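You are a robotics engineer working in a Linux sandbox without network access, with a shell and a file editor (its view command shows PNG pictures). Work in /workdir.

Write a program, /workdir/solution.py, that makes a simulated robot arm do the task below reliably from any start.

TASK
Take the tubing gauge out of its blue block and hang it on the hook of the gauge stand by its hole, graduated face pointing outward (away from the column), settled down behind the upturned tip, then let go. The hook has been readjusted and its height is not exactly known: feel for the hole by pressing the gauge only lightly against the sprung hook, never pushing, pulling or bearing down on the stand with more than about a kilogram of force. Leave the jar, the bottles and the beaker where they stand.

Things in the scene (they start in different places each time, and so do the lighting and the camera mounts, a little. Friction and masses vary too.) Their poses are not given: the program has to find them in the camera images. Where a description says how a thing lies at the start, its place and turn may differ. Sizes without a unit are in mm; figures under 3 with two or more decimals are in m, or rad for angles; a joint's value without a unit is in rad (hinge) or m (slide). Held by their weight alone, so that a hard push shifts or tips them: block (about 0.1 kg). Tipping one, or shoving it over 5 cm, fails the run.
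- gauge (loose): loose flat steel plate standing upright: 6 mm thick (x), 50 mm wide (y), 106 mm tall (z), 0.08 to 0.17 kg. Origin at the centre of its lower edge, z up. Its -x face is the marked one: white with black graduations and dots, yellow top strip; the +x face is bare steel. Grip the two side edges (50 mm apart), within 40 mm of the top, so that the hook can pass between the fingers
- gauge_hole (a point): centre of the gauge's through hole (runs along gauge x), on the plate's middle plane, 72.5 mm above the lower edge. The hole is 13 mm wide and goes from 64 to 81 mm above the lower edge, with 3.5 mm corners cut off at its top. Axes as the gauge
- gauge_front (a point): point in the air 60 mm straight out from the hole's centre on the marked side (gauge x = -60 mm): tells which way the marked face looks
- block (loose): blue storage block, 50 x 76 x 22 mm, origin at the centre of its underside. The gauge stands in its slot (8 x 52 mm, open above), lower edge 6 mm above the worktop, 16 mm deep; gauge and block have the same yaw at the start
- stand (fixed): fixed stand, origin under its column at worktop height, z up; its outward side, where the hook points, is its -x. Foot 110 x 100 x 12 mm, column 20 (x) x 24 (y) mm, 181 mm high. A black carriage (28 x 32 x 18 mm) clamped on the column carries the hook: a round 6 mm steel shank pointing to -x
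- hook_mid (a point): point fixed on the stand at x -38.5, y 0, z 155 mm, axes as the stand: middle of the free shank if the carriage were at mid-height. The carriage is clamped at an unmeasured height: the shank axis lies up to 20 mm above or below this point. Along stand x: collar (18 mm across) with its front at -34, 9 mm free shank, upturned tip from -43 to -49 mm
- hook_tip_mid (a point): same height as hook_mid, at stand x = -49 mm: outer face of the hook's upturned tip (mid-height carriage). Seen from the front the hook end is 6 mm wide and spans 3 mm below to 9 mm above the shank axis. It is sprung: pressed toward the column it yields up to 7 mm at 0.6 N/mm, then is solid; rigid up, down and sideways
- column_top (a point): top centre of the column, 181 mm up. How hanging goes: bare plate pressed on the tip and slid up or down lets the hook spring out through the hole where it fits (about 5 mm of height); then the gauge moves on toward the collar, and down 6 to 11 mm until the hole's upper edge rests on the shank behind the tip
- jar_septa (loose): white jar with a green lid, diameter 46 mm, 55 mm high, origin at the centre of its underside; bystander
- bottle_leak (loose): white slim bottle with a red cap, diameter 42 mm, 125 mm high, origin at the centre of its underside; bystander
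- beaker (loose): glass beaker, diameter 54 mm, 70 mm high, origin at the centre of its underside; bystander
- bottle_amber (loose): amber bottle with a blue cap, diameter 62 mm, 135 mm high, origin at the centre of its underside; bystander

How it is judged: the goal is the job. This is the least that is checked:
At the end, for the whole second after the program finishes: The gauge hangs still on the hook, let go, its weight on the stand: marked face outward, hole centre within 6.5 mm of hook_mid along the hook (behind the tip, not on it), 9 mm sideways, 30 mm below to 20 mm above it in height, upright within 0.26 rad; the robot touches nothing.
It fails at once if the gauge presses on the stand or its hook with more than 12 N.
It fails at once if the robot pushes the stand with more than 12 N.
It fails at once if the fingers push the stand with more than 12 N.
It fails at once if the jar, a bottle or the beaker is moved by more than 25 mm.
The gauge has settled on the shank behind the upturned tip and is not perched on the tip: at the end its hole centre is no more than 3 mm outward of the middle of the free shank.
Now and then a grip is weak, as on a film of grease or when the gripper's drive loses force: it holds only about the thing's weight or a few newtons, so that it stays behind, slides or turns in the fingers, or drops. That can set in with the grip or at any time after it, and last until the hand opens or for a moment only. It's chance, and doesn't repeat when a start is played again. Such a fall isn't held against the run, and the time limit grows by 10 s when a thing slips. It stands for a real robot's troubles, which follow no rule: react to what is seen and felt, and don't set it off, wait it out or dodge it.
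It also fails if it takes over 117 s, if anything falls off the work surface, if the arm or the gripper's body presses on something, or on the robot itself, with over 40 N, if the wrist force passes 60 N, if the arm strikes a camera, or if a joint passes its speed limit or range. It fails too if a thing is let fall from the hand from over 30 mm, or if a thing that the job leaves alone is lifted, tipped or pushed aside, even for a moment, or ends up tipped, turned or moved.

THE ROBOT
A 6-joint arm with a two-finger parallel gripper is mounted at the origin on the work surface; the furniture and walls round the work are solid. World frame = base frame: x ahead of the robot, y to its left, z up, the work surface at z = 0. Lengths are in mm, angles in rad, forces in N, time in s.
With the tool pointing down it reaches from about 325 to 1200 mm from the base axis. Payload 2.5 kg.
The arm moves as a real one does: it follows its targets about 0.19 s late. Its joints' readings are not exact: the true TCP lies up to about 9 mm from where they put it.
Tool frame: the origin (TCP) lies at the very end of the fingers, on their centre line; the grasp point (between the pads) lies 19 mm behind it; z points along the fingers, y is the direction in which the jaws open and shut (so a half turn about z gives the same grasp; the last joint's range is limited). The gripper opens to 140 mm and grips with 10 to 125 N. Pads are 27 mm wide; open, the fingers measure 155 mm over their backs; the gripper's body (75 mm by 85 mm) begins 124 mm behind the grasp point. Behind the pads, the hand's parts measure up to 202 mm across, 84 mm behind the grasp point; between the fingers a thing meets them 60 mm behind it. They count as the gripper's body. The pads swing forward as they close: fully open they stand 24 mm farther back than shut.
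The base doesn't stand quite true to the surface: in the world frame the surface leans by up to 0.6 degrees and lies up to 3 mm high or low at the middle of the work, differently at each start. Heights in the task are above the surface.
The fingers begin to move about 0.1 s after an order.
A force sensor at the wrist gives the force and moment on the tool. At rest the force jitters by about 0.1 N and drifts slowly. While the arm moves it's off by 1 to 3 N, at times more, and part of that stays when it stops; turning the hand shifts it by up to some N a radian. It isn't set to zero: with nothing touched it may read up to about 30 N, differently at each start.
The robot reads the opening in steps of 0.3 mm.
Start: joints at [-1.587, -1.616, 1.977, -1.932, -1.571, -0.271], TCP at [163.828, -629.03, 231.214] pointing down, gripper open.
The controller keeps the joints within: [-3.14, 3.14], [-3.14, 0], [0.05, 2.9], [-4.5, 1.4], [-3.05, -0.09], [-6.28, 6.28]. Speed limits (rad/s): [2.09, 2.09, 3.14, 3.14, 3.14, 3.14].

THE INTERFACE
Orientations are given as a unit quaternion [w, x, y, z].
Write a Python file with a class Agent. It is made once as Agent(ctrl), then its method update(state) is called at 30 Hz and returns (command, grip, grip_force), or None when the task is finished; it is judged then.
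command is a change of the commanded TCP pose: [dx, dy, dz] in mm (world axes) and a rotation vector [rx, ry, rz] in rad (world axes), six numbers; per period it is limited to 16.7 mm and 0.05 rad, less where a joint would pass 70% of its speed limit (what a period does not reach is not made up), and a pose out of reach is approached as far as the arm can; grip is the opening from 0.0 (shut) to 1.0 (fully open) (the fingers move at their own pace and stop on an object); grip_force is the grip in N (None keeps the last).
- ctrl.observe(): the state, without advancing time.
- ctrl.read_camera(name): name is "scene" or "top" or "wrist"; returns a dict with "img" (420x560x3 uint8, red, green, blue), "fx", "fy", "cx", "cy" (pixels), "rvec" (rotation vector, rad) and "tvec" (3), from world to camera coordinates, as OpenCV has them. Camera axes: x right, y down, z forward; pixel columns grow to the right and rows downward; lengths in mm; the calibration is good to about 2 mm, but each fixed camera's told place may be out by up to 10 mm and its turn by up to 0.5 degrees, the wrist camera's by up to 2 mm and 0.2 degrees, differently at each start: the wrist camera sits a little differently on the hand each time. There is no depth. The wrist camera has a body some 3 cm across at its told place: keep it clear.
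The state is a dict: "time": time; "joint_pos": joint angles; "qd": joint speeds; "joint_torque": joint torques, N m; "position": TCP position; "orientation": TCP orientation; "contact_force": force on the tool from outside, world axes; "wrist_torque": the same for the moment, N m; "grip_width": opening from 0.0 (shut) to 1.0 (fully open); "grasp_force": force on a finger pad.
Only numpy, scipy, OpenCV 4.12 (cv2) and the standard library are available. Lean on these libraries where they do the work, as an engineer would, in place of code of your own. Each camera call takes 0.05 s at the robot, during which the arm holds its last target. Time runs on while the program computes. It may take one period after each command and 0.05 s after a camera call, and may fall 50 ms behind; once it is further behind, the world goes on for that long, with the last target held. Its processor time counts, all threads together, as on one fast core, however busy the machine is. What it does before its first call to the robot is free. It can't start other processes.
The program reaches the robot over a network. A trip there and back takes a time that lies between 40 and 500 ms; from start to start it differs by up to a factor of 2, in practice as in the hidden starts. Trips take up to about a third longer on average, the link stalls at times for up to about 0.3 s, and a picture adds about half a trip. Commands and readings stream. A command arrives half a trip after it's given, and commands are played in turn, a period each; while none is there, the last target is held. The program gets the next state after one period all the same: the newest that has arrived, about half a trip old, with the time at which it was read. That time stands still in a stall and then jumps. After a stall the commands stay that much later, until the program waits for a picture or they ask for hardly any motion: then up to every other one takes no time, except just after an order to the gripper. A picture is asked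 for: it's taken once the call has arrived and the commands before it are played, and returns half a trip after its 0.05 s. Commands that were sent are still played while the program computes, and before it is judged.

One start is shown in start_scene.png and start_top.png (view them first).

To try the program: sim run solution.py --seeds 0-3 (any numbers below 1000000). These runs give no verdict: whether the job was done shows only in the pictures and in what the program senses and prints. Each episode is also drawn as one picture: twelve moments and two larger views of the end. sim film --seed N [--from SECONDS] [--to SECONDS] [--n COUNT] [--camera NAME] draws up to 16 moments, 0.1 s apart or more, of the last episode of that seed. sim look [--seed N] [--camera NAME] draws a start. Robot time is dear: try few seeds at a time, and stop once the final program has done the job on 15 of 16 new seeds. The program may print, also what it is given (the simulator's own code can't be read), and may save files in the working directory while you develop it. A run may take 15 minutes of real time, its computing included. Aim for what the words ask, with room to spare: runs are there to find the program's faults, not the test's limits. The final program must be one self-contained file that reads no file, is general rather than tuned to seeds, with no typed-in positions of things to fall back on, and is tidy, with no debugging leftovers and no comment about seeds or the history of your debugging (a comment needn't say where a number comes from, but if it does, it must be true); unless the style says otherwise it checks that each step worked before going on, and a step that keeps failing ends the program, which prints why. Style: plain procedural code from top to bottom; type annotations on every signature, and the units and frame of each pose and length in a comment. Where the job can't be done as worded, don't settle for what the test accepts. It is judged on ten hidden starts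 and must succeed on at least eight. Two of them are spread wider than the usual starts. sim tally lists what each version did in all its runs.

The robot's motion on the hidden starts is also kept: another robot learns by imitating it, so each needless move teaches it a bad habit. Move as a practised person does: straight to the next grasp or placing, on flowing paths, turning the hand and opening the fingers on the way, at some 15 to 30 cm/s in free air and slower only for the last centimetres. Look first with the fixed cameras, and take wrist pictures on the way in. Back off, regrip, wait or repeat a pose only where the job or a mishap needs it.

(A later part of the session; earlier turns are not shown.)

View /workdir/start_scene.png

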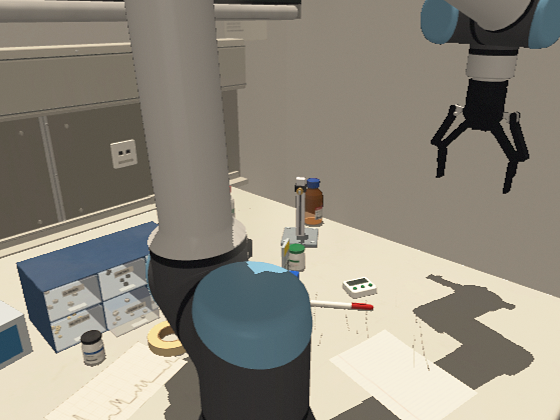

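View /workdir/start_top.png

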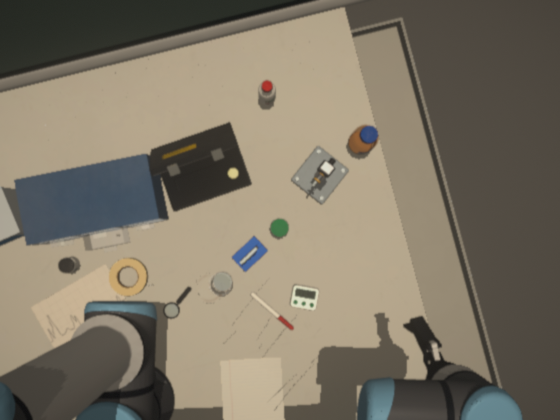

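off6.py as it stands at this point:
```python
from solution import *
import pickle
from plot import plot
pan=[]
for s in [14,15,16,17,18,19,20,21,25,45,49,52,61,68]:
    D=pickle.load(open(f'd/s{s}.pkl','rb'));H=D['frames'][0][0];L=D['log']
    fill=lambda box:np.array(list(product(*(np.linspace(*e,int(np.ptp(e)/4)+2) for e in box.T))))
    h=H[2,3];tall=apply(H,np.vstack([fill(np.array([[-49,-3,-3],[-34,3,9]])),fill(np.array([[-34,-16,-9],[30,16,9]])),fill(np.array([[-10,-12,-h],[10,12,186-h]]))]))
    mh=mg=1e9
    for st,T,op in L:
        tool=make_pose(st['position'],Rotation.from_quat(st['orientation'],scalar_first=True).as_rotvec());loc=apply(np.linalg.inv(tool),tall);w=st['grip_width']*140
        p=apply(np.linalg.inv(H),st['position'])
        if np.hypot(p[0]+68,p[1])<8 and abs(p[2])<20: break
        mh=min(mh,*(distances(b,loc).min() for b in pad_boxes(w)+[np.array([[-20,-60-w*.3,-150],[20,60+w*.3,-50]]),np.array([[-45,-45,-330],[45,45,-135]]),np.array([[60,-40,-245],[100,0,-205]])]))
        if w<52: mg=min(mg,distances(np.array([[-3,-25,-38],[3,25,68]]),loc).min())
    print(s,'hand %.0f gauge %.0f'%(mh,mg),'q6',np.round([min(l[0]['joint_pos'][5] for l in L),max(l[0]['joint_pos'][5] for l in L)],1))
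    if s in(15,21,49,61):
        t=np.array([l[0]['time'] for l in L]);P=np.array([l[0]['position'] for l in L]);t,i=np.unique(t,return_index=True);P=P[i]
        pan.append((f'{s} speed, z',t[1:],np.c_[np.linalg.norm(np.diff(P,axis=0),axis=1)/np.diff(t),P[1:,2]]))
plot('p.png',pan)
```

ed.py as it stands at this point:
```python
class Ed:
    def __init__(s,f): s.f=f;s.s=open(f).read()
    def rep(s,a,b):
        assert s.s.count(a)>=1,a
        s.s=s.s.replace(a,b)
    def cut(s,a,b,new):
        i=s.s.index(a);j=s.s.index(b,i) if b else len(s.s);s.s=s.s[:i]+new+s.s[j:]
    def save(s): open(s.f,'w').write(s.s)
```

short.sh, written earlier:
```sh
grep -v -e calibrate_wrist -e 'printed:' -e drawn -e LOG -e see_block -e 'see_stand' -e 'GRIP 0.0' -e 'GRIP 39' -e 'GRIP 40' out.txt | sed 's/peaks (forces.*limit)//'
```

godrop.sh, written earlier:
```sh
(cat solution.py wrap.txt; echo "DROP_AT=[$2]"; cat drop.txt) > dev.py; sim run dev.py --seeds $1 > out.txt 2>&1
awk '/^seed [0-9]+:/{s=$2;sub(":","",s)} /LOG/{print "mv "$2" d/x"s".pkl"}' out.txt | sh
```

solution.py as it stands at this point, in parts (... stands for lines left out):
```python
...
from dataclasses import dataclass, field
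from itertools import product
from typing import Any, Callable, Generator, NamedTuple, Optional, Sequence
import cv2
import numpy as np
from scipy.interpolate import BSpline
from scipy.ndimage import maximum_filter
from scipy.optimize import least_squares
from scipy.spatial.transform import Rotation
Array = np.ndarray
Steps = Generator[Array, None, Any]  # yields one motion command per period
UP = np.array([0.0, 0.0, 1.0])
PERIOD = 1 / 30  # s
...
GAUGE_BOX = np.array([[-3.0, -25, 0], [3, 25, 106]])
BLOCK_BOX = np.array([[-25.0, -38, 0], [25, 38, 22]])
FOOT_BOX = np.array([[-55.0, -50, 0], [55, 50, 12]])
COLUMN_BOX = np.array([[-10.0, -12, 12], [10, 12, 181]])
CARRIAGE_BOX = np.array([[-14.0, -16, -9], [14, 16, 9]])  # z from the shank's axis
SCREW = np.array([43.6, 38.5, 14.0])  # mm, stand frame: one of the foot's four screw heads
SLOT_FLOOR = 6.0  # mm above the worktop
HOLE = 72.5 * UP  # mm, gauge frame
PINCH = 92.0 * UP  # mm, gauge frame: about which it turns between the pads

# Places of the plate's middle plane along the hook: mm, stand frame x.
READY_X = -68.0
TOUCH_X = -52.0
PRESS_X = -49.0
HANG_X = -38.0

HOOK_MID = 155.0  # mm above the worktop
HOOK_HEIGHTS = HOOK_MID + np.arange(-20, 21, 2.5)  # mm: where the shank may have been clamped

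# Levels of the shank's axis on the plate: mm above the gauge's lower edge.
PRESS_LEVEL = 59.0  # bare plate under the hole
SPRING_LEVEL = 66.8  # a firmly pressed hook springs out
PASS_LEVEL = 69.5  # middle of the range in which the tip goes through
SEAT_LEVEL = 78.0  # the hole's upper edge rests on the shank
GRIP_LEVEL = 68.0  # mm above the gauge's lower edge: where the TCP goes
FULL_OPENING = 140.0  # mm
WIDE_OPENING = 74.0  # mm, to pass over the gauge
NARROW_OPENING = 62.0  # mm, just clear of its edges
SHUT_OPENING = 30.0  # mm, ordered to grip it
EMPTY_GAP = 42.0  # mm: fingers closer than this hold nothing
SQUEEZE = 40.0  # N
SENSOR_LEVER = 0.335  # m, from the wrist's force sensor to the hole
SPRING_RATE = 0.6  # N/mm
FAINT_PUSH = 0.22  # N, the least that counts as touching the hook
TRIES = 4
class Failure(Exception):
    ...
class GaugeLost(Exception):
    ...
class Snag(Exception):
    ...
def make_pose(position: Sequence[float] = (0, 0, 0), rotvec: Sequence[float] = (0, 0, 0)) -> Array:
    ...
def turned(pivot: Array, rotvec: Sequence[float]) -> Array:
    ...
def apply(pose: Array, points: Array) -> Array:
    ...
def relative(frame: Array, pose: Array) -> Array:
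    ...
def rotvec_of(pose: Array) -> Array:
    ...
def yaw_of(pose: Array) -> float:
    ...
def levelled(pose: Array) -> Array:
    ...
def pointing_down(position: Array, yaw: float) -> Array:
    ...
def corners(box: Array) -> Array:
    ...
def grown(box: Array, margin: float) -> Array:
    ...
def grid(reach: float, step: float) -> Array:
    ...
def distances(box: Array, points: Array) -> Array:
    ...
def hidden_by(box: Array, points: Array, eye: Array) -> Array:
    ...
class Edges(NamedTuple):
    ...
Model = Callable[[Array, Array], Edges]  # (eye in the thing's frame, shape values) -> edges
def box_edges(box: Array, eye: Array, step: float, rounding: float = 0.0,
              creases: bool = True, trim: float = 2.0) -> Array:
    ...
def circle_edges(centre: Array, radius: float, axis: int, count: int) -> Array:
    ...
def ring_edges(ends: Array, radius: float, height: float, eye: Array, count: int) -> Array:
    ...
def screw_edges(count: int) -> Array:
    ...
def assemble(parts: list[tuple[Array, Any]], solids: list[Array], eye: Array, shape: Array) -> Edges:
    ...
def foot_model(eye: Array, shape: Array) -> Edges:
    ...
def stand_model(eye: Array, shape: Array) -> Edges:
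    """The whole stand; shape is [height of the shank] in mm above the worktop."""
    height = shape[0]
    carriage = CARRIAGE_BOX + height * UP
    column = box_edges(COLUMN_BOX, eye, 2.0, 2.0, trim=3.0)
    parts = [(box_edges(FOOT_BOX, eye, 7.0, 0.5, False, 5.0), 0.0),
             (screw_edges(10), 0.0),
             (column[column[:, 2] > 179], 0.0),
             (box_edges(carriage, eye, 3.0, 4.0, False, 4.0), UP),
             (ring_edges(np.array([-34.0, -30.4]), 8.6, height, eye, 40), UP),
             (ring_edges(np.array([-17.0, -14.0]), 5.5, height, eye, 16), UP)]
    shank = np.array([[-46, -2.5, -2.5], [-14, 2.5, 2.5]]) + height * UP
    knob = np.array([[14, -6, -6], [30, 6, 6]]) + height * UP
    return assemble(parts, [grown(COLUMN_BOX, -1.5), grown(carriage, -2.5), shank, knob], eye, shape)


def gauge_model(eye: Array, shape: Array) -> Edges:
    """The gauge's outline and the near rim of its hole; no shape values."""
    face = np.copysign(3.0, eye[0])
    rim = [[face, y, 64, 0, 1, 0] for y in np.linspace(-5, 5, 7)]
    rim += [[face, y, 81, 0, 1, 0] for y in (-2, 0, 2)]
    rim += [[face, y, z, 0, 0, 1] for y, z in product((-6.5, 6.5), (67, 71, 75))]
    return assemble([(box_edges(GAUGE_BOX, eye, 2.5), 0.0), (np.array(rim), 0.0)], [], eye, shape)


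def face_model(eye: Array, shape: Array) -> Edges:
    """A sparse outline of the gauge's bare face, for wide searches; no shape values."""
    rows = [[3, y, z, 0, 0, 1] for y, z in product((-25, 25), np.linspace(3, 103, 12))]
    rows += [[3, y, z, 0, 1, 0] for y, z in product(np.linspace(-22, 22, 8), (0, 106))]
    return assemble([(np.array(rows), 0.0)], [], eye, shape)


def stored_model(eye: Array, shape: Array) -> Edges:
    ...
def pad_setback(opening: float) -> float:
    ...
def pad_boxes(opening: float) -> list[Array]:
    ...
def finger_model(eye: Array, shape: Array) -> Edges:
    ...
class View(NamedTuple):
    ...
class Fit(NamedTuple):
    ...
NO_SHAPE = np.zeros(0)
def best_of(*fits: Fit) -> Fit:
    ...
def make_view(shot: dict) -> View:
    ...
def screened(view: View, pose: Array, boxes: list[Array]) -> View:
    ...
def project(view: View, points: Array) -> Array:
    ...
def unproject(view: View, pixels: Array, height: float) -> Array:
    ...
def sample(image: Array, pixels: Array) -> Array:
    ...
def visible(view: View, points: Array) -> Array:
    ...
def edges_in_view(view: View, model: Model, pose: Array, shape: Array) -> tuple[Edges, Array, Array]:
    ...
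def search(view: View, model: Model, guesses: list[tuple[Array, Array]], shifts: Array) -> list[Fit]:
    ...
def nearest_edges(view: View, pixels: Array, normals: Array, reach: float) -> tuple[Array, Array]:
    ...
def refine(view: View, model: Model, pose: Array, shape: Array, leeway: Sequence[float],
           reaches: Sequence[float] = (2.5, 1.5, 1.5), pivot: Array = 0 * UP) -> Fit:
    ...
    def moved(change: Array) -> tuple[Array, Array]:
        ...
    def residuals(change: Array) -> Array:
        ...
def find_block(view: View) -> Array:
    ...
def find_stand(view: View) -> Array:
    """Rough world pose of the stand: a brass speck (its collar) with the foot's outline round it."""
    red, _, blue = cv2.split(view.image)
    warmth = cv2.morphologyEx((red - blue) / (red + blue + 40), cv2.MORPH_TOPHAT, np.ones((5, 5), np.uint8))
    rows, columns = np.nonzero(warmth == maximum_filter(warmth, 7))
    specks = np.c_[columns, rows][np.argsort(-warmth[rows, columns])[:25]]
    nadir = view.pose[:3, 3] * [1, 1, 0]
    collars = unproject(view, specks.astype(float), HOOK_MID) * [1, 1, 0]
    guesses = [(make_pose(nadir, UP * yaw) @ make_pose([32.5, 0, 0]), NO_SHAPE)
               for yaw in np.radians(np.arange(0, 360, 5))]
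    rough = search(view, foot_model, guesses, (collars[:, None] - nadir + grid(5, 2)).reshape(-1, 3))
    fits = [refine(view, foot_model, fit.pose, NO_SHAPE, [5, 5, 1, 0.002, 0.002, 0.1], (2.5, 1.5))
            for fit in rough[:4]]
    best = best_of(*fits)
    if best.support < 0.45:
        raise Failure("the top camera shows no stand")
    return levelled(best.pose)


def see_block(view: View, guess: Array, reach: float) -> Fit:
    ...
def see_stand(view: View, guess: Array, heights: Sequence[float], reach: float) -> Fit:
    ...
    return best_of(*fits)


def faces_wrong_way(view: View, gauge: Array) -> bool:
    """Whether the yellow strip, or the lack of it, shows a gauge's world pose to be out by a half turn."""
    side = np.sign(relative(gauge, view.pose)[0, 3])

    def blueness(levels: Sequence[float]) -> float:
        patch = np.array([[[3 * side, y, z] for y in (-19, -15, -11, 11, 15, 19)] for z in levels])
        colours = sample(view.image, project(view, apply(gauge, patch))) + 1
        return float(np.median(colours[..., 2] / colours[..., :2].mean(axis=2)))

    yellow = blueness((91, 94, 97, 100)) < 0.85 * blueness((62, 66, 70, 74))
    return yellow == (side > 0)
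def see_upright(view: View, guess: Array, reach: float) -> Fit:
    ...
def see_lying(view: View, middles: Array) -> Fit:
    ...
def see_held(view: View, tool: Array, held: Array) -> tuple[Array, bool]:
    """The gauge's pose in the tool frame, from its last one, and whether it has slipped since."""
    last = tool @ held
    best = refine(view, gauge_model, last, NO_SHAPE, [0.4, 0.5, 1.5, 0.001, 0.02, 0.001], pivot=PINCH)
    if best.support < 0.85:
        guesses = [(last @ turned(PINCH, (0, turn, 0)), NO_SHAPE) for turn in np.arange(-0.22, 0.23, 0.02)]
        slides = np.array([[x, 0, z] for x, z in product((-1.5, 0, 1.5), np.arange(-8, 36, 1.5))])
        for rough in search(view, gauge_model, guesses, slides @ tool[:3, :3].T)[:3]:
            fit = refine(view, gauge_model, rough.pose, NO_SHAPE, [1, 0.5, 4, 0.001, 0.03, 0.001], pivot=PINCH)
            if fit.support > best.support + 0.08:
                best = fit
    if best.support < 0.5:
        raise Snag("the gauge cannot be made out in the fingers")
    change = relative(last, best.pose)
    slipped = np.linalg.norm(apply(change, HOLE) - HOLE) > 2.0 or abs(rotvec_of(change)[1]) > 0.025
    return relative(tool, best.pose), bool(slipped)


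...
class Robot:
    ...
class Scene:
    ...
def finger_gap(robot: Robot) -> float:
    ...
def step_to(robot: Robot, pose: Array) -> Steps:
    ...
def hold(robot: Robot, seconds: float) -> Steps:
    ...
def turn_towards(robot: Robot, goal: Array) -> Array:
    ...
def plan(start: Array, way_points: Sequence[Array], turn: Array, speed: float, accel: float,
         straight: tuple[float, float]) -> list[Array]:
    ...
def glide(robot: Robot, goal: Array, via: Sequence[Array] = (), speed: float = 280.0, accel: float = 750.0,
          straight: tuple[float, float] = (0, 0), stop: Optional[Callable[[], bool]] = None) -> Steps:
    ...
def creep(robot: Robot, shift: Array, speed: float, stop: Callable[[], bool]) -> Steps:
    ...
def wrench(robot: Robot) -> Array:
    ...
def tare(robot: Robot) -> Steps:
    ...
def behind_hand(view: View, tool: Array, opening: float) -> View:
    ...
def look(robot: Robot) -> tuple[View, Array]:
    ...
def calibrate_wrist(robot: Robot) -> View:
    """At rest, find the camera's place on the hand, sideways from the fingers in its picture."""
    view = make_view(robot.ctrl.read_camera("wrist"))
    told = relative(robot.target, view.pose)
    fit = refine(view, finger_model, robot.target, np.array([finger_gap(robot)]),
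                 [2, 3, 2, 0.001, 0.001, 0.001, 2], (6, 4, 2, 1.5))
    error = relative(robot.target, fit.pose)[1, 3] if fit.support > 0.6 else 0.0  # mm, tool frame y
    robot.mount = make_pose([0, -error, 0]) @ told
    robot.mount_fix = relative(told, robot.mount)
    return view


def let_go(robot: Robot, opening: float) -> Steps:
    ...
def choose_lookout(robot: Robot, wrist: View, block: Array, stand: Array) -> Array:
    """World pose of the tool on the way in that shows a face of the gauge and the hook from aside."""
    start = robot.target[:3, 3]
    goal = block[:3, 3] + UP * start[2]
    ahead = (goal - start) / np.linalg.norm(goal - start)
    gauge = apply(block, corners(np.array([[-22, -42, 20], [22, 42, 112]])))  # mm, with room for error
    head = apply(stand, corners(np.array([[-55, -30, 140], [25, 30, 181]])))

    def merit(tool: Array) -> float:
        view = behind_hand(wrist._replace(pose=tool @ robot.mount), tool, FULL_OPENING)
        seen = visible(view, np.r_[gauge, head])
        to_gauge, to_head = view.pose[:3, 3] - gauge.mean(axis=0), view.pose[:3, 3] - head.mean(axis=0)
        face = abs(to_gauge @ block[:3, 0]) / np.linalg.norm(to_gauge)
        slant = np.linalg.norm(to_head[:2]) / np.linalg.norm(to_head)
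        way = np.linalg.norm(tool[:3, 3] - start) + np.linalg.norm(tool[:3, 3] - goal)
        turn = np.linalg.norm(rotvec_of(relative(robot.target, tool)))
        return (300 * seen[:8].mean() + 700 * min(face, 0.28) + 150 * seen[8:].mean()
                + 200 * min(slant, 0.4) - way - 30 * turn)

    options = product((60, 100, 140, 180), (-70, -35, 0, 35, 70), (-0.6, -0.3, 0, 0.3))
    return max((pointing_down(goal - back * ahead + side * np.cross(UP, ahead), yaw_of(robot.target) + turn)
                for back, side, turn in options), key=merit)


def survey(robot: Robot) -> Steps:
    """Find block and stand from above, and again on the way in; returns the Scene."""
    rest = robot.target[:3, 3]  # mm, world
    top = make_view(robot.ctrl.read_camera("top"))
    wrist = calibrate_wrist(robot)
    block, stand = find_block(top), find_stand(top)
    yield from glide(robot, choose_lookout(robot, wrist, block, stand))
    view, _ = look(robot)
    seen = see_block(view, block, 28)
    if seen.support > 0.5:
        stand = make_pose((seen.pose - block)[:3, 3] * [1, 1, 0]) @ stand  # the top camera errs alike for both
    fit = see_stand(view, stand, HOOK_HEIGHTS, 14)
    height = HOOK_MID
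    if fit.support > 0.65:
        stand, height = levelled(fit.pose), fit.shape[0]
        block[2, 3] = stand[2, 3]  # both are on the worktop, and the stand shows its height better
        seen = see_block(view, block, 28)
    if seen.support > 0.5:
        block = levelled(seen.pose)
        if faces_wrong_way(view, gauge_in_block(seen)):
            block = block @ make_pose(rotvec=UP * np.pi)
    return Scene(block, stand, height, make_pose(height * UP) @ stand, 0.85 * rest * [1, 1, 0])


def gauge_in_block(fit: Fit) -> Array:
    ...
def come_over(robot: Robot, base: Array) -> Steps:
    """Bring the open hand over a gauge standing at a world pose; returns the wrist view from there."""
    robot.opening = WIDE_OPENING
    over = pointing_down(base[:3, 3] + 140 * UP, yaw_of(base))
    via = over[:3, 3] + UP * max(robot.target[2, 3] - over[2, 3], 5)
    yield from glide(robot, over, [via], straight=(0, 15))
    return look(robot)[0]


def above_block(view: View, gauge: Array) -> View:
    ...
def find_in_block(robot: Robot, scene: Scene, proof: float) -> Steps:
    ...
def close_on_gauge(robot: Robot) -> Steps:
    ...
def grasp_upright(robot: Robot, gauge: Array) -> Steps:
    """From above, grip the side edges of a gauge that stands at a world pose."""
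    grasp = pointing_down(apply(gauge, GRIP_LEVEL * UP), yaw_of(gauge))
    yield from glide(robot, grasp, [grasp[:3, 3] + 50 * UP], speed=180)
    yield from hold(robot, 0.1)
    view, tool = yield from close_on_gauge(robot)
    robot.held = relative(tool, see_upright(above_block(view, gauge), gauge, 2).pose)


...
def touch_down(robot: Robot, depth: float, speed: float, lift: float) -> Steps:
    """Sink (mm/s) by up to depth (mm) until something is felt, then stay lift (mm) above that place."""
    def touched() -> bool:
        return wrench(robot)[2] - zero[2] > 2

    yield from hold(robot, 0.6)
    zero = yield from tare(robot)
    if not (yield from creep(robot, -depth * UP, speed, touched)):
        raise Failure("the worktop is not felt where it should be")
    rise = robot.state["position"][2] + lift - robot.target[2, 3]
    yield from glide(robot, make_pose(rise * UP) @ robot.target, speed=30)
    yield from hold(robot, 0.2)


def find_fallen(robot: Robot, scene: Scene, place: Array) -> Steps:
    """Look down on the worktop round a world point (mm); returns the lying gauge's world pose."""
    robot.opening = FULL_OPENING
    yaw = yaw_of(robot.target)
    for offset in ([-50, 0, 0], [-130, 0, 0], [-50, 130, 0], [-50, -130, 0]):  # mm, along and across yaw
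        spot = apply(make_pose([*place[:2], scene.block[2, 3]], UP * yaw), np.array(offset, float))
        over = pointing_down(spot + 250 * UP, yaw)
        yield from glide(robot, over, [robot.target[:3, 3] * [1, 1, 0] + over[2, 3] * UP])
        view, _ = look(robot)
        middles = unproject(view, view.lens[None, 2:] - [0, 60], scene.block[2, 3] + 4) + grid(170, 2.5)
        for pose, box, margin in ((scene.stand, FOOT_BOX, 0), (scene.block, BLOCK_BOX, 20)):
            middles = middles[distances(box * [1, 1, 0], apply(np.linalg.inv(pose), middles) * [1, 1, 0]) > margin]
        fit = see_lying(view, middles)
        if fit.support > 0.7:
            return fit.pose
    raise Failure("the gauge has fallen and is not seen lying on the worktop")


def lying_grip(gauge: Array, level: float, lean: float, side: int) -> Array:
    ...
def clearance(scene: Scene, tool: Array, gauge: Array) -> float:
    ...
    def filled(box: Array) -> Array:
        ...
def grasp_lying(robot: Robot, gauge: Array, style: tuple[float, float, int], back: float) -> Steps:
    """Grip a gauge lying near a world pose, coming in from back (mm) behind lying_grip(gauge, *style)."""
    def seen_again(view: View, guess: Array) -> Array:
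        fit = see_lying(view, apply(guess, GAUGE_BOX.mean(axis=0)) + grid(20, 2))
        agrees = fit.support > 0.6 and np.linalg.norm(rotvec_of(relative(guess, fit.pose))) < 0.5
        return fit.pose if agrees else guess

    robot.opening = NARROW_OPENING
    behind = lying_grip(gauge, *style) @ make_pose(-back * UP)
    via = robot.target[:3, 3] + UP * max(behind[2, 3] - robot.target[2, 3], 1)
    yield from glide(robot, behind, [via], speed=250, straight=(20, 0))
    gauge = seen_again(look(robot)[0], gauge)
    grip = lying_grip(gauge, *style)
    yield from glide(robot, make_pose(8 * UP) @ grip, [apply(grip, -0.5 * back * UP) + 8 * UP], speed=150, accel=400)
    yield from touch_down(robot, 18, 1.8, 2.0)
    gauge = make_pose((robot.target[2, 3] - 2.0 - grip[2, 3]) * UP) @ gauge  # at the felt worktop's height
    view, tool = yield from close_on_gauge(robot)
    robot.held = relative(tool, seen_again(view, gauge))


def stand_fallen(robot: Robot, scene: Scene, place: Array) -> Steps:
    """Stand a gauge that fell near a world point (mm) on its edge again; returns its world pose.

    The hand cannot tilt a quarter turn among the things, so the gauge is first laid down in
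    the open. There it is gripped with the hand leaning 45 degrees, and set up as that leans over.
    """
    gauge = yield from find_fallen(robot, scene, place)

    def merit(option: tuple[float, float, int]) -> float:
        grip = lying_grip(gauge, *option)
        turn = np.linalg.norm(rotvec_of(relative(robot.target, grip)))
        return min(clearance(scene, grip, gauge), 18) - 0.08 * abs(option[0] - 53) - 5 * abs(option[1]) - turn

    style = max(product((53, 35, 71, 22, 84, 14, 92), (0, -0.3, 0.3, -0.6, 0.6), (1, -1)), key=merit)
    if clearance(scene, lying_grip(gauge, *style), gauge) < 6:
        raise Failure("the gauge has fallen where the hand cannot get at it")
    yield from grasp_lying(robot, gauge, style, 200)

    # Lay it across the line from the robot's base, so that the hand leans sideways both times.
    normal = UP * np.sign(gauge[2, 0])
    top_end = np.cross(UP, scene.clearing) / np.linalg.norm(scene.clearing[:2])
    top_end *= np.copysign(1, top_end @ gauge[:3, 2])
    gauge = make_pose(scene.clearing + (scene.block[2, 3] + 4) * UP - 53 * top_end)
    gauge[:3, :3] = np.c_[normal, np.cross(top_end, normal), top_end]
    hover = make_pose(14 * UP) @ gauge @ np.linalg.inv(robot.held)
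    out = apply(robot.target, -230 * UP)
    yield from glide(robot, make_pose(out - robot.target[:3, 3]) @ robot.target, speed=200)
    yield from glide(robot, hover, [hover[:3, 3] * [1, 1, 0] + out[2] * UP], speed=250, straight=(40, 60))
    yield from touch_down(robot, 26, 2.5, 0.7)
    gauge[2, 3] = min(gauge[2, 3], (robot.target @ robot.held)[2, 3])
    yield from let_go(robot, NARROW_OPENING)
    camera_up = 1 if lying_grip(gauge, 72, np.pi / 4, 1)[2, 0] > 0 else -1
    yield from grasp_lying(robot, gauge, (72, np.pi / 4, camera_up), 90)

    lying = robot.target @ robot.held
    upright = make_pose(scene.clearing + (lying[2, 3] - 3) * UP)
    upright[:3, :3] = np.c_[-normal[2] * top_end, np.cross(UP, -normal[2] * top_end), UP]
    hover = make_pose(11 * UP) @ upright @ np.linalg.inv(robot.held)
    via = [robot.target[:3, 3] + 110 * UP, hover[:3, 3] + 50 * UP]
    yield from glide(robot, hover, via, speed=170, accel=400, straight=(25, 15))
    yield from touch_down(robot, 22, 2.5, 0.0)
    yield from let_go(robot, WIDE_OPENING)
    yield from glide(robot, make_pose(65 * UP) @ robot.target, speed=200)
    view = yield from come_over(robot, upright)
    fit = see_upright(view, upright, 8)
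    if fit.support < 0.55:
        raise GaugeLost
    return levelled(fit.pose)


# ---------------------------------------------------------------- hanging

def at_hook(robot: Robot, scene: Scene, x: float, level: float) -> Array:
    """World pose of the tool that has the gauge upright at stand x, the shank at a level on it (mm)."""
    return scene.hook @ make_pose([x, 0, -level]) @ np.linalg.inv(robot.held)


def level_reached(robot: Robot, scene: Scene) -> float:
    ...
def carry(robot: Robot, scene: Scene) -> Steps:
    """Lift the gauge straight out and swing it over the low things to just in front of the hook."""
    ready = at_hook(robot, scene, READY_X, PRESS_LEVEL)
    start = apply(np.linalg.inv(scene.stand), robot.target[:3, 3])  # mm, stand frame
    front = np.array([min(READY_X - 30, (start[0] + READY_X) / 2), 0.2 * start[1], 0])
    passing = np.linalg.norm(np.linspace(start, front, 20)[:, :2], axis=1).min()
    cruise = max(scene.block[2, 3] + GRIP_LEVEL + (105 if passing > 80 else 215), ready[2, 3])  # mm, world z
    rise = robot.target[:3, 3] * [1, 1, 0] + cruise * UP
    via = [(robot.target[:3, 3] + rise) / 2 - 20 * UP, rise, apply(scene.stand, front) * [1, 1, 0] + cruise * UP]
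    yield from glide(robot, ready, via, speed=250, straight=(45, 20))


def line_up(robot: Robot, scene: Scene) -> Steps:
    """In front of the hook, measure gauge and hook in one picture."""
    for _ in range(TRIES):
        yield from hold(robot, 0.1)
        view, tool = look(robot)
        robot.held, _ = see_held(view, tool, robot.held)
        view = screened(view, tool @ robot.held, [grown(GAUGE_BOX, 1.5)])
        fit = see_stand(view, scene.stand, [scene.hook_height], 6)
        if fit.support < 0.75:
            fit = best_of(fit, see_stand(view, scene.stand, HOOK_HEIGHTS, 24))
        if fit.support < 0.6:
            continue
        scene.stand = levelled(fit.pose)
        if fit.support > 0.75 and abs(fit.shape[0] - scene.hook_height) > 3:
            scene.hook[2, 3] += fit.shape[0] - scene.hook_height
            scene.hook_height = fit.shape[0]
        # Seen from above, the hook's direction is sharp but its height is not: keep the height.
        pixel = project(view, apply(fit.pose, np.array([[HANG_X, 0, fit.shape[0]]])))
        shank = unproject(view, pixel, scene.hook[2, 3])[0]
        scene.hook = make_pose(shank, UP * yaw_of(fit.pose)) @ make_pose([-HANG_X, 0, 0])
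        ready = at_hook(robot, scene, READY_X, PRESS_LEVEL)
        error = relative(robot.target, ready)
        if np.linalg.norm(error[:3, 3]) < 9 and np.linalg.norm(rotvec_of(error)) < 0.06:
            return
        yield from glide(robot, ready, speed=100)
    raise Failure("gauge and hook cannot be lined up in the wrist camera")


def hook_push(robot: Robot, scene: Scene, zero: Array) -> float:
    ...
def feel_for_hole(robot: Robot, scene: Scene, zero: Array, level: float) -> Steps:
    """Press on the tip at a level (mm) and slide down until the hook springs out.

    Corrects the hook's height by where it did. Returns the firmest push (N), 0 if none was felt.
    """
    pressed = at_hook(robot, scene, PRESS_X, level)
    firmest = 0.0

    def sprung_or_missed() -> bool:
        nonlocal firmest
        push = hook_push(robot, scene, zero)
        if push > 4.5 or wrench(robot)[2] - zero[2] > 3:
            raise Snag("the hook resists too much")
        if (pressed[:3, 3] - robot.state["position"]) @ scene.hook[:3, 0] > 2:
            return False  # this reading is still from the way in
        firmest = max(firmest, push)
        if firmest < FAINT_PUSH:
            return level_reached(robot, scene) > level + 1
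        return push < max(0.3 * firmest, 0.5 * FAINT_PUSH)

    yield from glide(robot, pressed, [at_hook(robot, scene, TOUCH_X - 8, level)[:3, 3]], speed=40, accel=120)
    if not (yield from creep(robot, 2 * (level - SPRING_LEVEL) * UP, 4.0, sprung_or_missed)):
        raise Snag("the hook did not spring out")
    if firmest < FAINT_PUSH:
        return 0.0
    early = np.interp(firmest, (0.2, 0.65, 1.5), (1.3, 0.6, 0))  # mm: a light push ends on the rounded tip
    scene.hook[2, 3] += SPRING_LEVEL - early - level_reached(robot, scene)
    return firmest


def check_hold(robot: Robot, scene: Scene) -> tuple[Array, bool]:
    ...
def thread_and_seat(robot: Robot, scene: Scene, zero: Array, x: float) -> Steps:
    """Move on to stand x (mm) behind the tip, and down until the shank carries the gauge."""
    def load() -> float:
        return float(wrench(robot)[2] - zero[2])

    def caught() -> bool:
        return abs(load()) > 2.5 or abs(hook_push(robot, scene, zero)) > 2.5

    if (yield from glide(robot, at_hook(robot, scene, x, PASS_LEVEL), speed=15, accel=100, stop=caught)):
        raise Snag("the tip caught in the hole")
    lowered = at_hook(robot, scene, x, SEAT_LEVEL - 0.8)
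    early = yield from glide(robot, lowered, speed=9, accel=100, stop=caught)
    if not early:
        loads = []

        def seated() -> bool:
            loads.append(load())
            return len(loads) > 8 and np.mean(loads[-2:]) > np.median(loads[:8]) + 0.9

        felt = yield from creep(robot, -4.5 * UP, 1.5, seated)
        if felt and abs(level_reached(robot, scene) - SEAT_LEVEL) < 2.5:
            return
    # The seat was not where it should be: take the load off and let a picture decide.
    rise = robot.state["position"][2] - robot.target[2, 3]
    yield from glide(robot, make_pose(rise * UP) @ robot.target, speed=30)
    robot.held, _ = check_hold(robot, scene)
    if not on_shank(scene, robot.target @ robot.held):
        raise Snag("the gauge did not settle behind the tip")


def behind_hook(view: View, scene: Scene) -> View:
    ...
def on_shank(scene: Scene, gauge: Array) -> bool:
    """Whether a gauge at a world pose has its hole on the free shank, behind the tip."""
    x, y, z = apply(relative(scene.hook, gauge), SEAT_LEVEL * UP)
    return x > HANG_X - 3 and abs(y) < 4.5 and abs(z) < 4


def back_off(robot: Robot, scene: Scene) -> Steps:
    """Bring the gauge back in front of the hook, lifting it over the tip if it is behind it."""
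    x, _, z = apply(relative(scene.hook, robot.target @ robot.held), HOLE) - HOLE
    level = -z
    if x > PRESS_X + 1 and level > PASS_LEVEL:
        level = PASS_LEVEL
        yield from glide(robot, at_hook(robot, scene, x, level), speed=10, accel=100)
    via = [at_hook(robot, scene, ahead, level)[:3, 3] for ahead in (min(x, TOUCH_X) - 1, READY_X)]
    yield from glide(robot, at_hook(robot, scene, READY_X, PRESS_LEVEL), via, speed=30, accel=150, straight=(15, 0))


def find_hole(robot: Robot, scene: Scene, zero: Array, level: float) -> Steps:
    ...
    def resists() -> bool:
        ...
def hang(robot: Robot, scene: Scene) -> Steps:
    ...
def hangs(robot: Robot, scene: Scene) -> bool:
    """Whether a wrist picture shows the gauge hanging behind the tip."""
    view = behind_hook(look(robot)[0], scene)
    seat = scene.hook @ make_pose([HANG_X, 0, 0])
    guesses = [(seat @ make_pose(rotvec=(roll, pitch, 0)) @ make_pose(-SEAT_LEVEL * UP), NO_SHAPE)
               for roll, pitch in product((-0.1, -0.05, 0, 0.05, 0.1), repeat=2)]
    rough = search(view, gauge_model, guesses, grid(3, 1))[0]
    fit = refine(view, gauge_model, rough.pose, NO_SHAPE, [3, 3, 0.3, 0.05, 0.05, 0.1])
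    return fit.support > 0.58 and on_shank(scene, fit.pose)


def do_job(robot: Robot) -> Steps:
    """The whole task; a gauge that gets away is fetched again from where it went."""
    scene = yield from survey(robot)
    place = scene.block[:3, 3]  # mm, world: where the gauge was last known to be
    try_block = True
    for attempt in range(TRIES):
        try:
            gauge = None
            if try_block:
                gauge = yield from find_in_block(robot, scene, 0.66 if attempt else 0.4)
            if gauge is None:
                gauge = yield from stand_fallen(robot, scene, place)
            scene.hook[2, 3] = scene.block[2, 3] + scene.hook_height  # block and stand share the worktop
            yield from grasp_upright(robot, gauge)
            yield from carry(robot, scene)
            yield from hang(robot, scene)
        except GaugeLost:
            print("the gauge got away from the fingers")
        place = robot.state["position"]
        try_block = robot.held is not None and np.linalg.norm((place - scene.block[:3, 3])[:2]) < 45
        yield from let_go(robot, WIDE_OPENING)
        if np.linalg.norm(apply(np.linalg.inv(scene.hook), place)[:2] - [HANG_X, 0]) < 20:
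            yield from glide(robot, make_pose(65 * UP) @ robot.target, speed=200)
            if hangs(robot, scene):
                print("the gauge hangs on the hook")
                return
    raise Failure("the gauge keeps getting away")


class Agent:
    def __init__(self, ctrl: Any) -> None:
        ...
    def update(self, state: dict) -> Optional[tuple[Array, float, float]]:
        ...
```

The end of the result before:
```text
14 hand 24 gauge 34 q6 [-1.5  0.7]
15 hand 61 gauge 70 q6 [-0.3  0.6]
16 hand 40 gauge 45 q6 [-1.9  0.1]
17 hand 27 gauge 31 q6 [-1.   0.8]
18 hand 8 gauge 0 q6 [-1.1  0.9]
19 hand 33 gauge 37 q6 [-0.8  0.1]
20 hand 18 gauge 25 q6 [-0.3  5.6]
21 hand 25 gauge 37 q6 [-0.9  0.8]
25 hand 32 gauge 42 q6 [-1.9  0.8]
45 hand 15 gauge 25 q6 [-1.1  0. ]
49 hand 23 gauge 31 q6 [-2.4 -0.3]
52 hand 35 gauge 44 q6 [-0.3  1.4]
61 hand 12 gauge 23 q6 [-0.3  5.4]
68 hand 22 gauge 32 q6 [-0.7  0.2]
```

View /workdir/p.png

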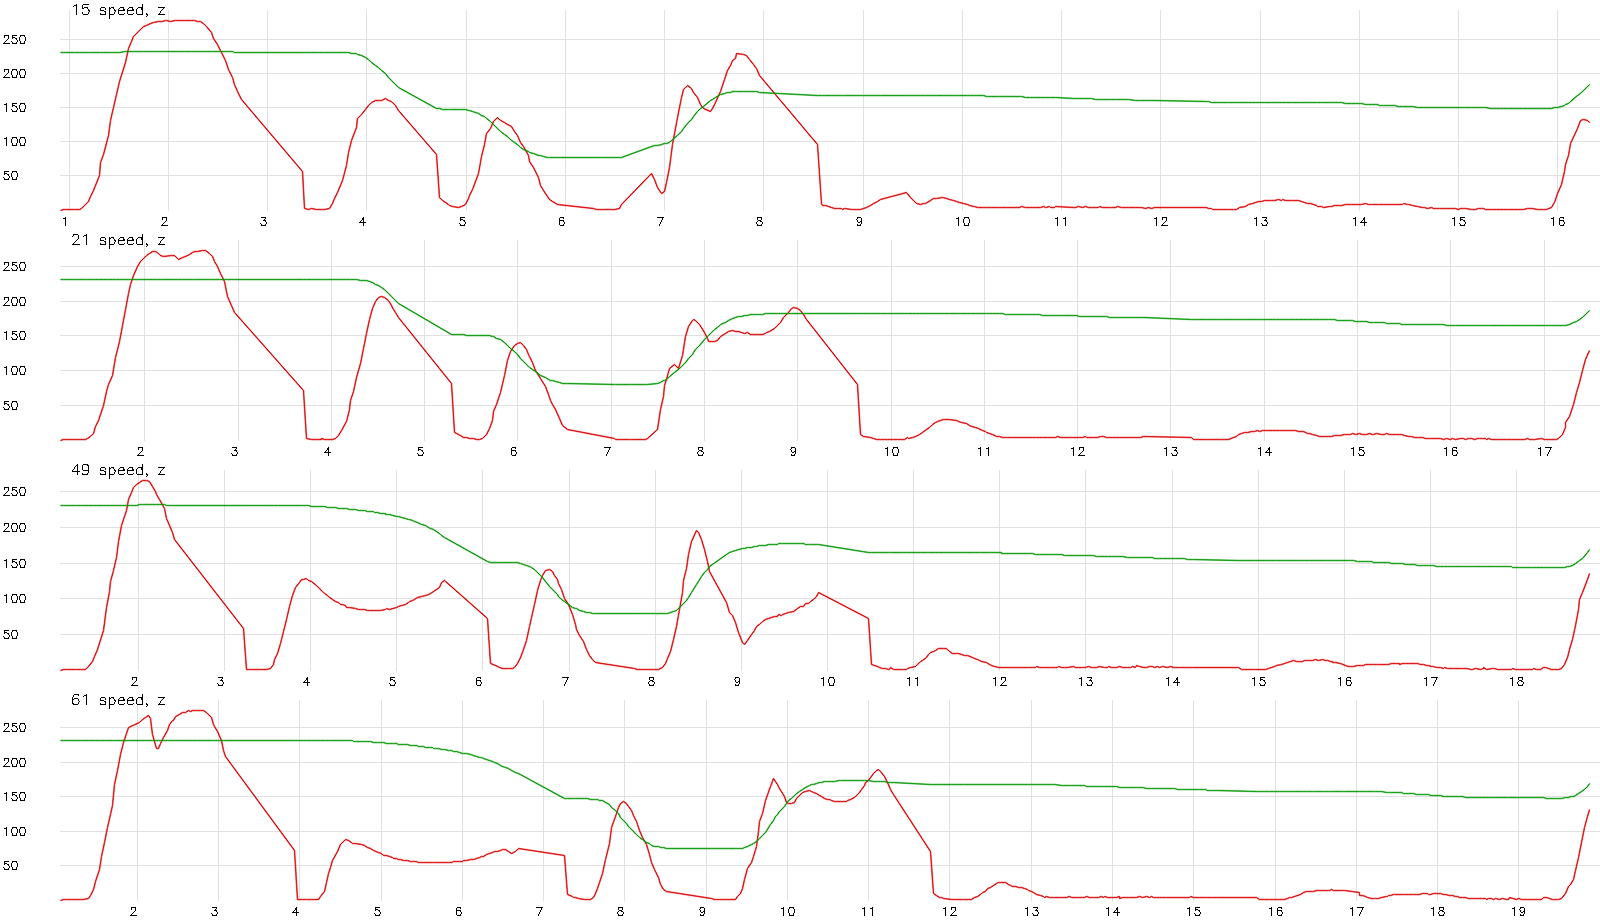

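```bash
cd /workdir; cat > off6.py <<'E'
from solution import *
import pickle
np.set_printoptions(precision=0,suppress=True)
for s in [14,15,16,17,18,19,20,21,25,45,49,52,61,68]:
    D=pickle.load(open(f'd/s{s}.pkl','rb'));H=D['frames'][0][0];L=D['log'];tend=D['shots'][[c[1] for c in D['calls']][0]][2]['time']
    fill=lambda box:np.array(list(product(*(np.linspace(*e,int(np.ptp(e)/4)+2) for e in box.T))))
    h=H[2,3];tall=apply(H,np.vstack([fill(np.array([[-49,-3,-3],[-34,3,9]])),fill(np.array([[-34,-16,-9],[30,16,9]])),fill(np.array([[-10,-12,-h],[10,12,186-h]]))]))
    R=[]
    for st,tool,op in L:
        if st['time']>tend-.3: break
        loc=apply(np.linalg.inv(tool),tall);w=st['grip_width']*140;p=apply(np.linalg.inv(H),tool[:3,3])
        R.append([min(distances(b,loc).min() for b in pad_boxes(w)+[np.array([[-20,-60-w*.3,-150],[20,60+w*.3,-50]]),np.array([[-45,-45,-330],[45,45,-135]]),np.array([[60,-40,-245],[100,0,-205]])]),distances(np.array([[-3,-25,-38],[3,25,68]]),loc).min() if w<52 else 999,*p])
    R=np.array(R);print(s,'hand',R[R[:,0].argmin()][[0,2,3,4]],'gauge',R[R[:,1].argmin()][1:],'end',R[-1,2:])
E
python3 off6.py
```

```text
14 hand [ 15. -60.  -1.   9.] gauge [  8. -60.  -1.   9.] end [-60.  -1.   9.]
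15 hand [ 19. -66.   3.   9.] gauge [ 14. -66.   3.   9.] end [-66.   3.   9.]
16 hand [ 18. -64.   1.   8.] gauge [ 12. -64.   1.   8.] end [-64.   1.   8.]
17 hand [ 18. -64.  -0.   9.] gauge [ 12. -64.  -0.   9.] end [-64.  -0.   9.]
18 hand [ 13. -59.   4.   9.] gauge [  7. -59.   4.   9.] end [-59.   4.   9.]
19 hand [ 17. -63.   2.   9.] gauge [ 11. -63.   2.   9.] end [-63.   2.   9.]
20 hand [ 18. -64.   0.   8.] gauge [ 12. -64.   0.   8.] end [-64.   0.   8.]
21 hand [ 15. -75.  13.   9.] gauge [ 14. -66.  -1.   9.] end [-66.  -1.   9.]
25 hand [ 17. -73.   8.  10.] gauge [ 12. -64.   1.   7.] end [-64.   1.   7.]
45 hand [ 11. -73.  16.   9.] gauge [ 13. -65.   2.   9.] end [-65.   2.   9.]
49 hand [ 19. -75.   9.  13.] gauge [ 15. -67.   1.  10.] end [-67.   1.  10.]
52 hand [ 18. -68.   5.  10.] gauge [ 13. -65.   3.  10.] end [-65.   3.  10.]
61 hand [ 10. -70.  16.  11.] gauge [ 10. -62.   2.   9.] end [-62.   2.   9.]
68 hand [ 17. -73.   8.  10.] gauge [ 11. -63.   1.  10.] end [-63.   1.  10.]
```

```bash
cd /workdir; python3 - <<'E'
from ed import Ed
e=Ed('part_a.py')
e.rep("READY_X = -68.0\nTOUCH_X = -52.0\nPRESS_X = -49.0\nHANG_X = -38.0\n","READY_X = -75.0  # clear of the tip\nTOUCH_X = -52.0  # just touching it\nPRESS_X = -49.0  # pressing it in\nHANG_X = -38.0  # between tip and collar\n")
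e.rep('''    face = np.copysign(3.0, eye[0])
''','''    face = np.copysign(3.0, eye[0])  # mm, gauge frame, like the rows below
''')
e.rep('''    rows = [[3, y, z, 0, 0, 1] for y, z in product((-25, 25), np.linspace(3, 103, 12))]
''','''    rows = [[3, y, z, 0, 0, 1] for y, z in product((-25, 25), np.linspace(3, 103, 12))]  # mm, gauge frame
''')
e.rep('''    height = shape[0]
    carriage''','''    height = shape[0]
    # Foot, screws, column top, carriage, collar and spring seat: mm, stand frame.
    carriage''')
e.rep('''    guesses = [(make_pose(nadir, UP * yaw)''','''    # The stand's origin is 32.5 mm behind the collar, along stand x.
    guesses = [(make_pose(nadir, UP * yaw)''')
e.rep('''def blueness(levels: Sequence[float]) -> float:
''','''def blueness(levels: Sequence[float]) -> float:  # levels in mm, gauge frame z
''')
e.rep('''        for rough in search(view, gauge_model, guesses, slides @ tool[:3, :3].T)[:3]:''','''        for rough in search(view, gauge_model, guesses, slides @ tool[:3, :3].T)[:3]:  # slides: mm, tool axes''')
e.rep('''    change = relative(last, best.pose)
''','''    change = relative(last, best.pose)  # in the gauge's last frame
''')
e.save()
e=Ed('part_b.py')
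e.rep('''        if fit.support > 0.75 and abs(fit.shape[0] - scene.hook_height) > 3:
            scene.hook[2, 3] += fit.shape[0] - scene.hook_height
            scene.hook_height = fit.shape[0]
        # Seen from above, the hook's direction is sharp but its height is not: keep the height.
''','''        if fit.support > 0.75:
            rise = fit.shape[0] - scene.hook_height  # mm; two sightings that agree are averaged
            rise *= 0.5 if abs(rise) < 5 else 1.0
            scene.hook_height += rise
            scene.hook[2, 3] += rise
        # From above, the line of sight to the shank is sharp but its distance is not.
''')
e.rep("np.linalg.norm(error[:3, 3]) < 9 and","np.linalg.norm(error[:3, 3]) < 14 and")
e.rep("        error = relative(robot.target, ready)\n","        error = relative(robot.target, ready)  # tool frame; a small one is made good on the way in\n")
e.rep("[at_hook(robot, scene, TOUCH_X - 8, level)[:3, 3]], speed=40, accel=120)","[via], speed=45, accel=130)")
e.rep("    yield from glide(robot, pressed, [via]","    via = at_hook(robot, scene, TOUCH_X - 12, level)[:3, 3]  # mm, world\n    yield from glide(robot, pressed, [via]")
e.cut("def stand_fallen","# ---------------------------------------------------------------- hanging",'''def pick_fallen(robot: Robot, scene: Scene, gauge: Array) -> Steps:
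    """Lift a gauge that lies at a world pose, by the grip that leaves most room round the hand."""
    def merit(option: tuple[float, float, int]) -> float:
        grip = lying_grip(gauge, *option)
        turn = np.linalg.norm(rotvec_of(relative(robot.target, grip)))
        return min(clearance(scene, grip, gauge), 18) - 0.08 * abs(option[0] - 53) - 5 * abs(option[1]) - turn

    levels, leans = (53, 35, 71, 22, 84, 14, 92), (0, -0.3, 0.3, -0.6, 0.6)  # mm along the gauge; rad
    style = max(product(levels, leans, (1, -1)), key=merit)
    if clearance(scene, lying_grip(gauge, *style), gauge) < 6:
        raise Failure("the gauge has fallen where the hand cannot get at it")
    yield from grasp_lying(robot, gauge, style, 200)
    yield from glide(robot, robot.target @ make_pose(-230 * UP), speed=200)


def lay_in_clearing(robot: Robot, scene: Scene) -> Steps:
    """Lay the gauge across the line from the robot's base, on open worktop; returns its world pose."""
    carried = robot.target @ robot.held  # world pose
    normal = UP * np.sign(carried[2, 0])
    top_end = np.cross(UP, scene.clearing) / np.linalg.norm(scene.clearing[:2])
    top_end *= np.copysign(1, top_end @ carried[:3, 2])
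    gauge = make_pose(scene.clearing + (scene.block[2, 3] + 4) * UP - 53 * top_end)
    gauge[:3, :3] = np.c_[normal, np.cross(top_end, normal), top_end]
    hover = make_pose(14 * UP) @ gauge @ np.linalg.inv(robot.held)  # world pose of the tool
    via = hover[:3, 3] * [1, 1, 0] + robot.target[2, 3] * UP  # mm, world
    yield from glide(robot, hover, [via], speed=250, straight=(40, 60))
    yield from touch_down(robot, 26, 2.5, 0.7)
    gauge[2, 3] = min(gauge[2, 3], (robot.target @ robot.held)[2, 3])
    yield from let_go(robot, NARROW_OPENING)
    return gauge


def set_upright(robot: Robot, scene: Scene, gauge: Array) -> Steps:
    """Stand the gauge that lies in the clearing (world pose) on its edge; returns its new world pose.

    It is gripped with the hand leaning 45 degrees one way, and set down leaning the other way.
    """
    camera_up = 1 if lying_grip(gauge, 72, np.pi / 4, 1)[2, 0] > 0 else -1
    yield from grasp_lying(robot, gauge, (72, np.pi / 4, camera_up), 90)
    worktop = (robot.target @ robot.held)[2, 3] - 3  # mm, world z
    bare_side = -np.sign(gauge[2, 0]) * gauge[:3, 2]
    upright = make_pose(scene.clearing + worktop * UP, UP * np.arctan2(bare_side[1], bare_side[0]))
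    hover = make_pose(11 * UP) @ upright @ np.linalg.inv(robot.held)  # world pose of the tool
    via = [robot.target[:3, 3] + 110 * UP, hover[:3, 3] + 50 * UP]  # mm, world
    yield from glide(robot, hover, via, speed=170, accel=400, straight=(25, 15))
    yield from touch_down(robot, 22, 2.5, 0.0)
    yield from let_go(robot, WIDE_OPENING)
    yield from glide(robot, make_pose(65 * UP) @ robot.target, speed=200)
    view = yield from come_over(robot, upright)
    fit = see_upright(view, upright, 8)
    if fit.support < 0.55:
        raise GaugeLost
    return levelled(fit.pose)


''')
e.rep("                gauge = yield from stand_fallen(robot, scene, place)\n","""                gauge = yield from find_fallen(robot, scene, place)
                yield from pick_fallen(robot, scene, gauge)
                gauge = yield from lay_in_clearing(robot, scene)
                gauge = yield from set_upright(robot, scene, gauge)
""")
e.rep("            gauge = None\n","            gauge = None  # its world pose\n")
e.rep("    options = product((60, 100, 140, 180)","    # Short of the block (mm), beside the straight way (mm), and the hand's turn (rad).\n    options = product((60, 100, 140, 180)")
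e.rep("    start = robot.target[:3, 3]\n    goal","    start = robot.target[:3, 3]  # mm, world, like all the points here\n    goal")
e.rep("    height = HOOK_MID\n","    height = HOOK_MID  # mm above the worktop, until it has been seen\n")
e.rep("    over = pointing_down(base[:3, 3] + 140 * UP, yaw_of(base))\n    via = over[:3, 3] + UP * max(robot.target[2, 3] - over[2, 3], 5)\n","    over = pointing_down(base[:3, 3] + 140 * UP, yaw_of(base))  # world pose of the tool\n    via = over[:3, 3] + UP * max(robot.target[2, 3] - over[2, 3], 5)  # mm, world\n")
e.rep("    grasp = pointing_down(apply(gauge, GRIP_LEVEL * UP), yaw_of(gauge))\n","    grasp = pointing_down(apply(gauge, GRIP_LEVEL * UP), yaw_of(gauge))  # world pose of the tool\n")
e.rep("    told = relative(robot.target, view.pose)\n","    told = relative(robot.target, view.pose)  # the camera's pose, tool frame\n")
e.rep("    ready = at_hook(robot, scene, READY_X, PRESS_LEVEL)\n    start","    ready = at_hook(robot, scene, READY_X, PRESS_LEVEL)  # world pose of the tool\n    start")
e.rep("0.2 * start[1], 0])\n","0.2 * start[1], 0])  # mm, stand frame\n")
e.rep("axis=1).min()\n    cruise","axis=1).min()  # mm from the column\n    cruise")
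e.rep("    rise = robot.target[:3, 3] * [1, 1, 0] + cruise * UP\n","    rise = robot.target[:3, 3] * [1, 1, 0] + cruise * UP  # mm, world\n")
e.rep("    pressed = at_hook(robot, scene, PRESS_X, level)\n    firmest = 0.0\n","    pressed = at_hook(robot, scene, PRESS_X, level)  # world pose of the tool\n    firmest = 0.0  # N\n")
e.rep("    def load() -> float:\n","    def load() -> float:  # N, upward on the hand\n")
e.rep("    lowered = at_hook(robot, scene, x, SEAT_LEVEL - 0.8)\n","    lowered = at_hook(robot, scene, x, SEAT_LEVEL - 0.8)  # world pose of the tool, just short of the seat\n")
e.rep("    rise = robot.state[\"position\"][2] - robot.target[2, 3]\n","    rise = robot.state[\"position\"][2] - robot.target[2, 3]  # mm, world z\n")
e.rep("    rise = robot.state[\"position\"][2] + lift - robot.target[2, 3]\n","    rise = robot.state[\"position\"][2] + lift - robot.target[2, 3]  # mm, world z\n")
e.rep("apply(relative(scene.hook, gauge), SEAT_LEVEL * UP)\n","apply(relative(scene.hook, gauge), SEAT_LEVEL * UP)  # mm, hook frame\n")
e.rep("robot.target @ robot.held), HOLE) - HOLE\n","robot.target @ robot.held), HOLE) - HOLE  # mm, hook frame\n")
e.rep("    seat = scene.hook @ make_pose([HANG_X, 0, 0])\n","    seat = scene.hook @ make_pose([HANG_X, 0, 0])  # world pose\n")
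e.rep("    behind = lying_grip(gauge, *style) @ make_pose(-back * UP)\n","    behind = lying_grip(gauge, *style) @ make_pose(-back * UP)  # world pose of the tool\n")
e.rep("        middles = unproject(view","        # Places (mm, world) for the gauge's middle, in the part of the picture above the fingers.\n        middles = unproject(view")
e.save()
E
cat part_a.py part_b.py > solution.py
python3 - <<'E'
import ast
s=open('/workdir/solution.py').read();t=ast.parse(s)
for n in ast.walk(t):
    if isinstance(n,ast.FunctionDef):
        if n.returns is None or any(a.annotation is None and a.arg!='self' for a in n.args.args): print('unannotated',n.name)
        if s.count(n.name)<2: print('unused',n.name)
print(len(s.splitlines()),max(map(len,s.splitlines())))
E
bash godrop.sh 16 38; bash short.sh; sim run solution.py --seeds 1000-1007
```

```text
unused __init__
unused update
1211 117
seed 16: ran (73.0 s, 3.8 s of it while the program computed)
  : {'wrist_N': 15.42, 'joint_speed': 0.59}
     8.52 DROP ordered 38
    backing off the hook: the gauge cannot be made out in the fingers
    the gauge got away from the fingers
    11.49   lying [ 475.56 -304.24   10.31] [ 0.  0. -1.] [0.76 0.65 0.  ] 0.86 ['0.70', '0.75', '0.70', '0.76', '0.70', '0.76', '0.65', '0.65', '0.54', '0.52', '0.60', '0.58']
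    15.22   lying [ 476.03 -307.62   10.3 ] [ 0. -0. -1.] [0.77 0.64 0.  ] 0.89 ['0.74', '0.79', '0.74', '0.79', '0.65', '0.68', '0.60', '0.65', '0.58', '0.60', '0.34', '0.64']
    23.02   touch after 7.6 of 18 [-0.92 -1.51  2.36 -2.42 -1.57 -1.61]
    23.79   lying [ 478.69 -306.21   10.63] [ 0.  0. -1.] [0.77 0.63 0.  ] 0.84 ['0.66', '0.69', '0.50', '0.74', '0.52', '0.55', '0.36', '0.38', '0.19', '0.22', '0.29', '0.29']
    34.38   touch after 12.2 of 26 [-1.67 -1.53  2.37 -2.41 -1.57 -1.94]
    34.67   GRIP 27.2 gap 48.2
    38.20   lying [ 146.92 -532.25   10.3 ] [ 0.  0. -1.] [0.96 0.26 0.  ] 0.73 ['0.59', '0.63', '0.52', '0.54', '0.54', '0.53', '0.51', '0.54', '0.39', '0.32', '0.49', '0.52']
    45.71   touch after 8.3 of 18 [-1.13 -1.3   2.3  -2.4  -2.34 -4.47]
    46.08   GRIP 35.3 gap 46.6
    46.50   GRIP 5.5 gap 49.3
    47.13   GRIP 15.5 gap 48.2
    47.51   lying [ 147.2  -532.38    9.95] [ 0.  0. -1.] [0.97 0.26 0.  ] 0.75 ['0.50', '0.52', '0.43', '0.51', '0.54', '0.65', '0.35', '0.50', '0.36', '0.36', '0.23', '0.26']
    53.93   touch after 4.7 of 22 [-2.05 -1.46  2.21 -1.73 -1.02 -5.62]
    59.77   GRIP 5.2 gap 49.6
    62.95   held [ 0.14 -0.03  0.46] pitch 0.1 False ['0.88']
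    66.49   pop: height fix -0.5 push 2.24
    67.10   held [0.08 0.07 0.15] pitch -0.1 False ['0.82', '0.83', '0.83', '0.83']
    70.21   seat 78.4
    70.51   GRIP 18.1 gap 49.6
    71.51   hangs [ 571.03 -346.28   69.99] -24.3 [] 0.84
    the gauge hangs on the hook
      peak force at hook 3.4
1 run
seed 1000: ran (19.65 s, 0.52 s of it while the program computed)
  peaks (forces smoothed over 0.04 s; joint_speed as a share of its limit): {'wrist_N': 13.36, 'joint_speed': 0.42}
  printed:
    the gauge hangs on the hook
seed 1001: ran (21.0 s, 0.53 s of it while the program computed)
  peaks (forces smoothed over 0.04 s; joint_speed as a share of its limit): {'wrist_N': 10.32, 'joint_speed': 0.45}
  printed:
    the gauge hangs on the hook
seed 1002: ran (18.8 s, 0.54 s of it while the program computed)
  peaks (forces smoothed over 0.04 s; joint_speed as a share of its limit): {'wrist_N': 13.8, 'joint_speed': 0.41}
  printed:
    the gauge hangs on the hook
seed 1003: ran (19.64 s, 0.62 s of it while the program computed)
  peaks (forces smoothed over 0.04 s; joint_speed as a share of its limit): {'wrist_N': 13.14, 'joint_speed': 0.41}
  printed:
    the gauge hangs on the hook
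seed 1004: ran (19.63 s, 0.67 s of it while the program computed)
  peaks (forces smoothed over 0.04 s; joint_speed as a share of its limit): {'wrist_N': 12.24, 'joint_speed': 0.36}
  printed:
    the gauge hangs on the hook
seed 1005: ran (20.21 s, 0.73 s of it while the program computed)
  peaks (forces smoothed over 0.04 s; joint_speed as a share of its limit): {'wrist_N': 13.83, 'joint_speed': 0.42}
  printed:
    the gauge hangs on the hook
seed 1006: ran (20.72 s, 0.55 s of it while the program computed)
  peaks (forces smoothed over 0.04 s; joint_speed as a share of its limit): {'wrist_N': 12.26, 'joint_speed': 0.21}
  printed:
    the gauge hangs on the hook
seed 1007: ran (19.3 s, 0.57 s of it while the program computed)
  peaks (forces smoothed over 0.04 s; joint_speed as a share of its limit): {'wrist_N': 10.44, 'joint_speed': 0.43}
  printed:
    the gauge hangs on the hook
seed 1000 drawn, picture: /workdir/pics/film_54_1000.png
seed 1001 drawn, picture: /workdir/pics/film_54_1001.png
seed 1002 drawn, picture: /workdir/pics/film_54_1002.png
seed 1003 drawn, picture: /workdir/pics/film_54_1003.png
seed 1004 drawn, picture: /workdir/pics/film_54_1004.png
seed 1005 drawn, picture: /workdir/pics/film_54_1005.png
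seed 1006 drawn, picture: /workdir/pics/film_54_1006.png
seed 1007 drawn, picture: /workdir/pics/film_54_1007.png
8 run
```

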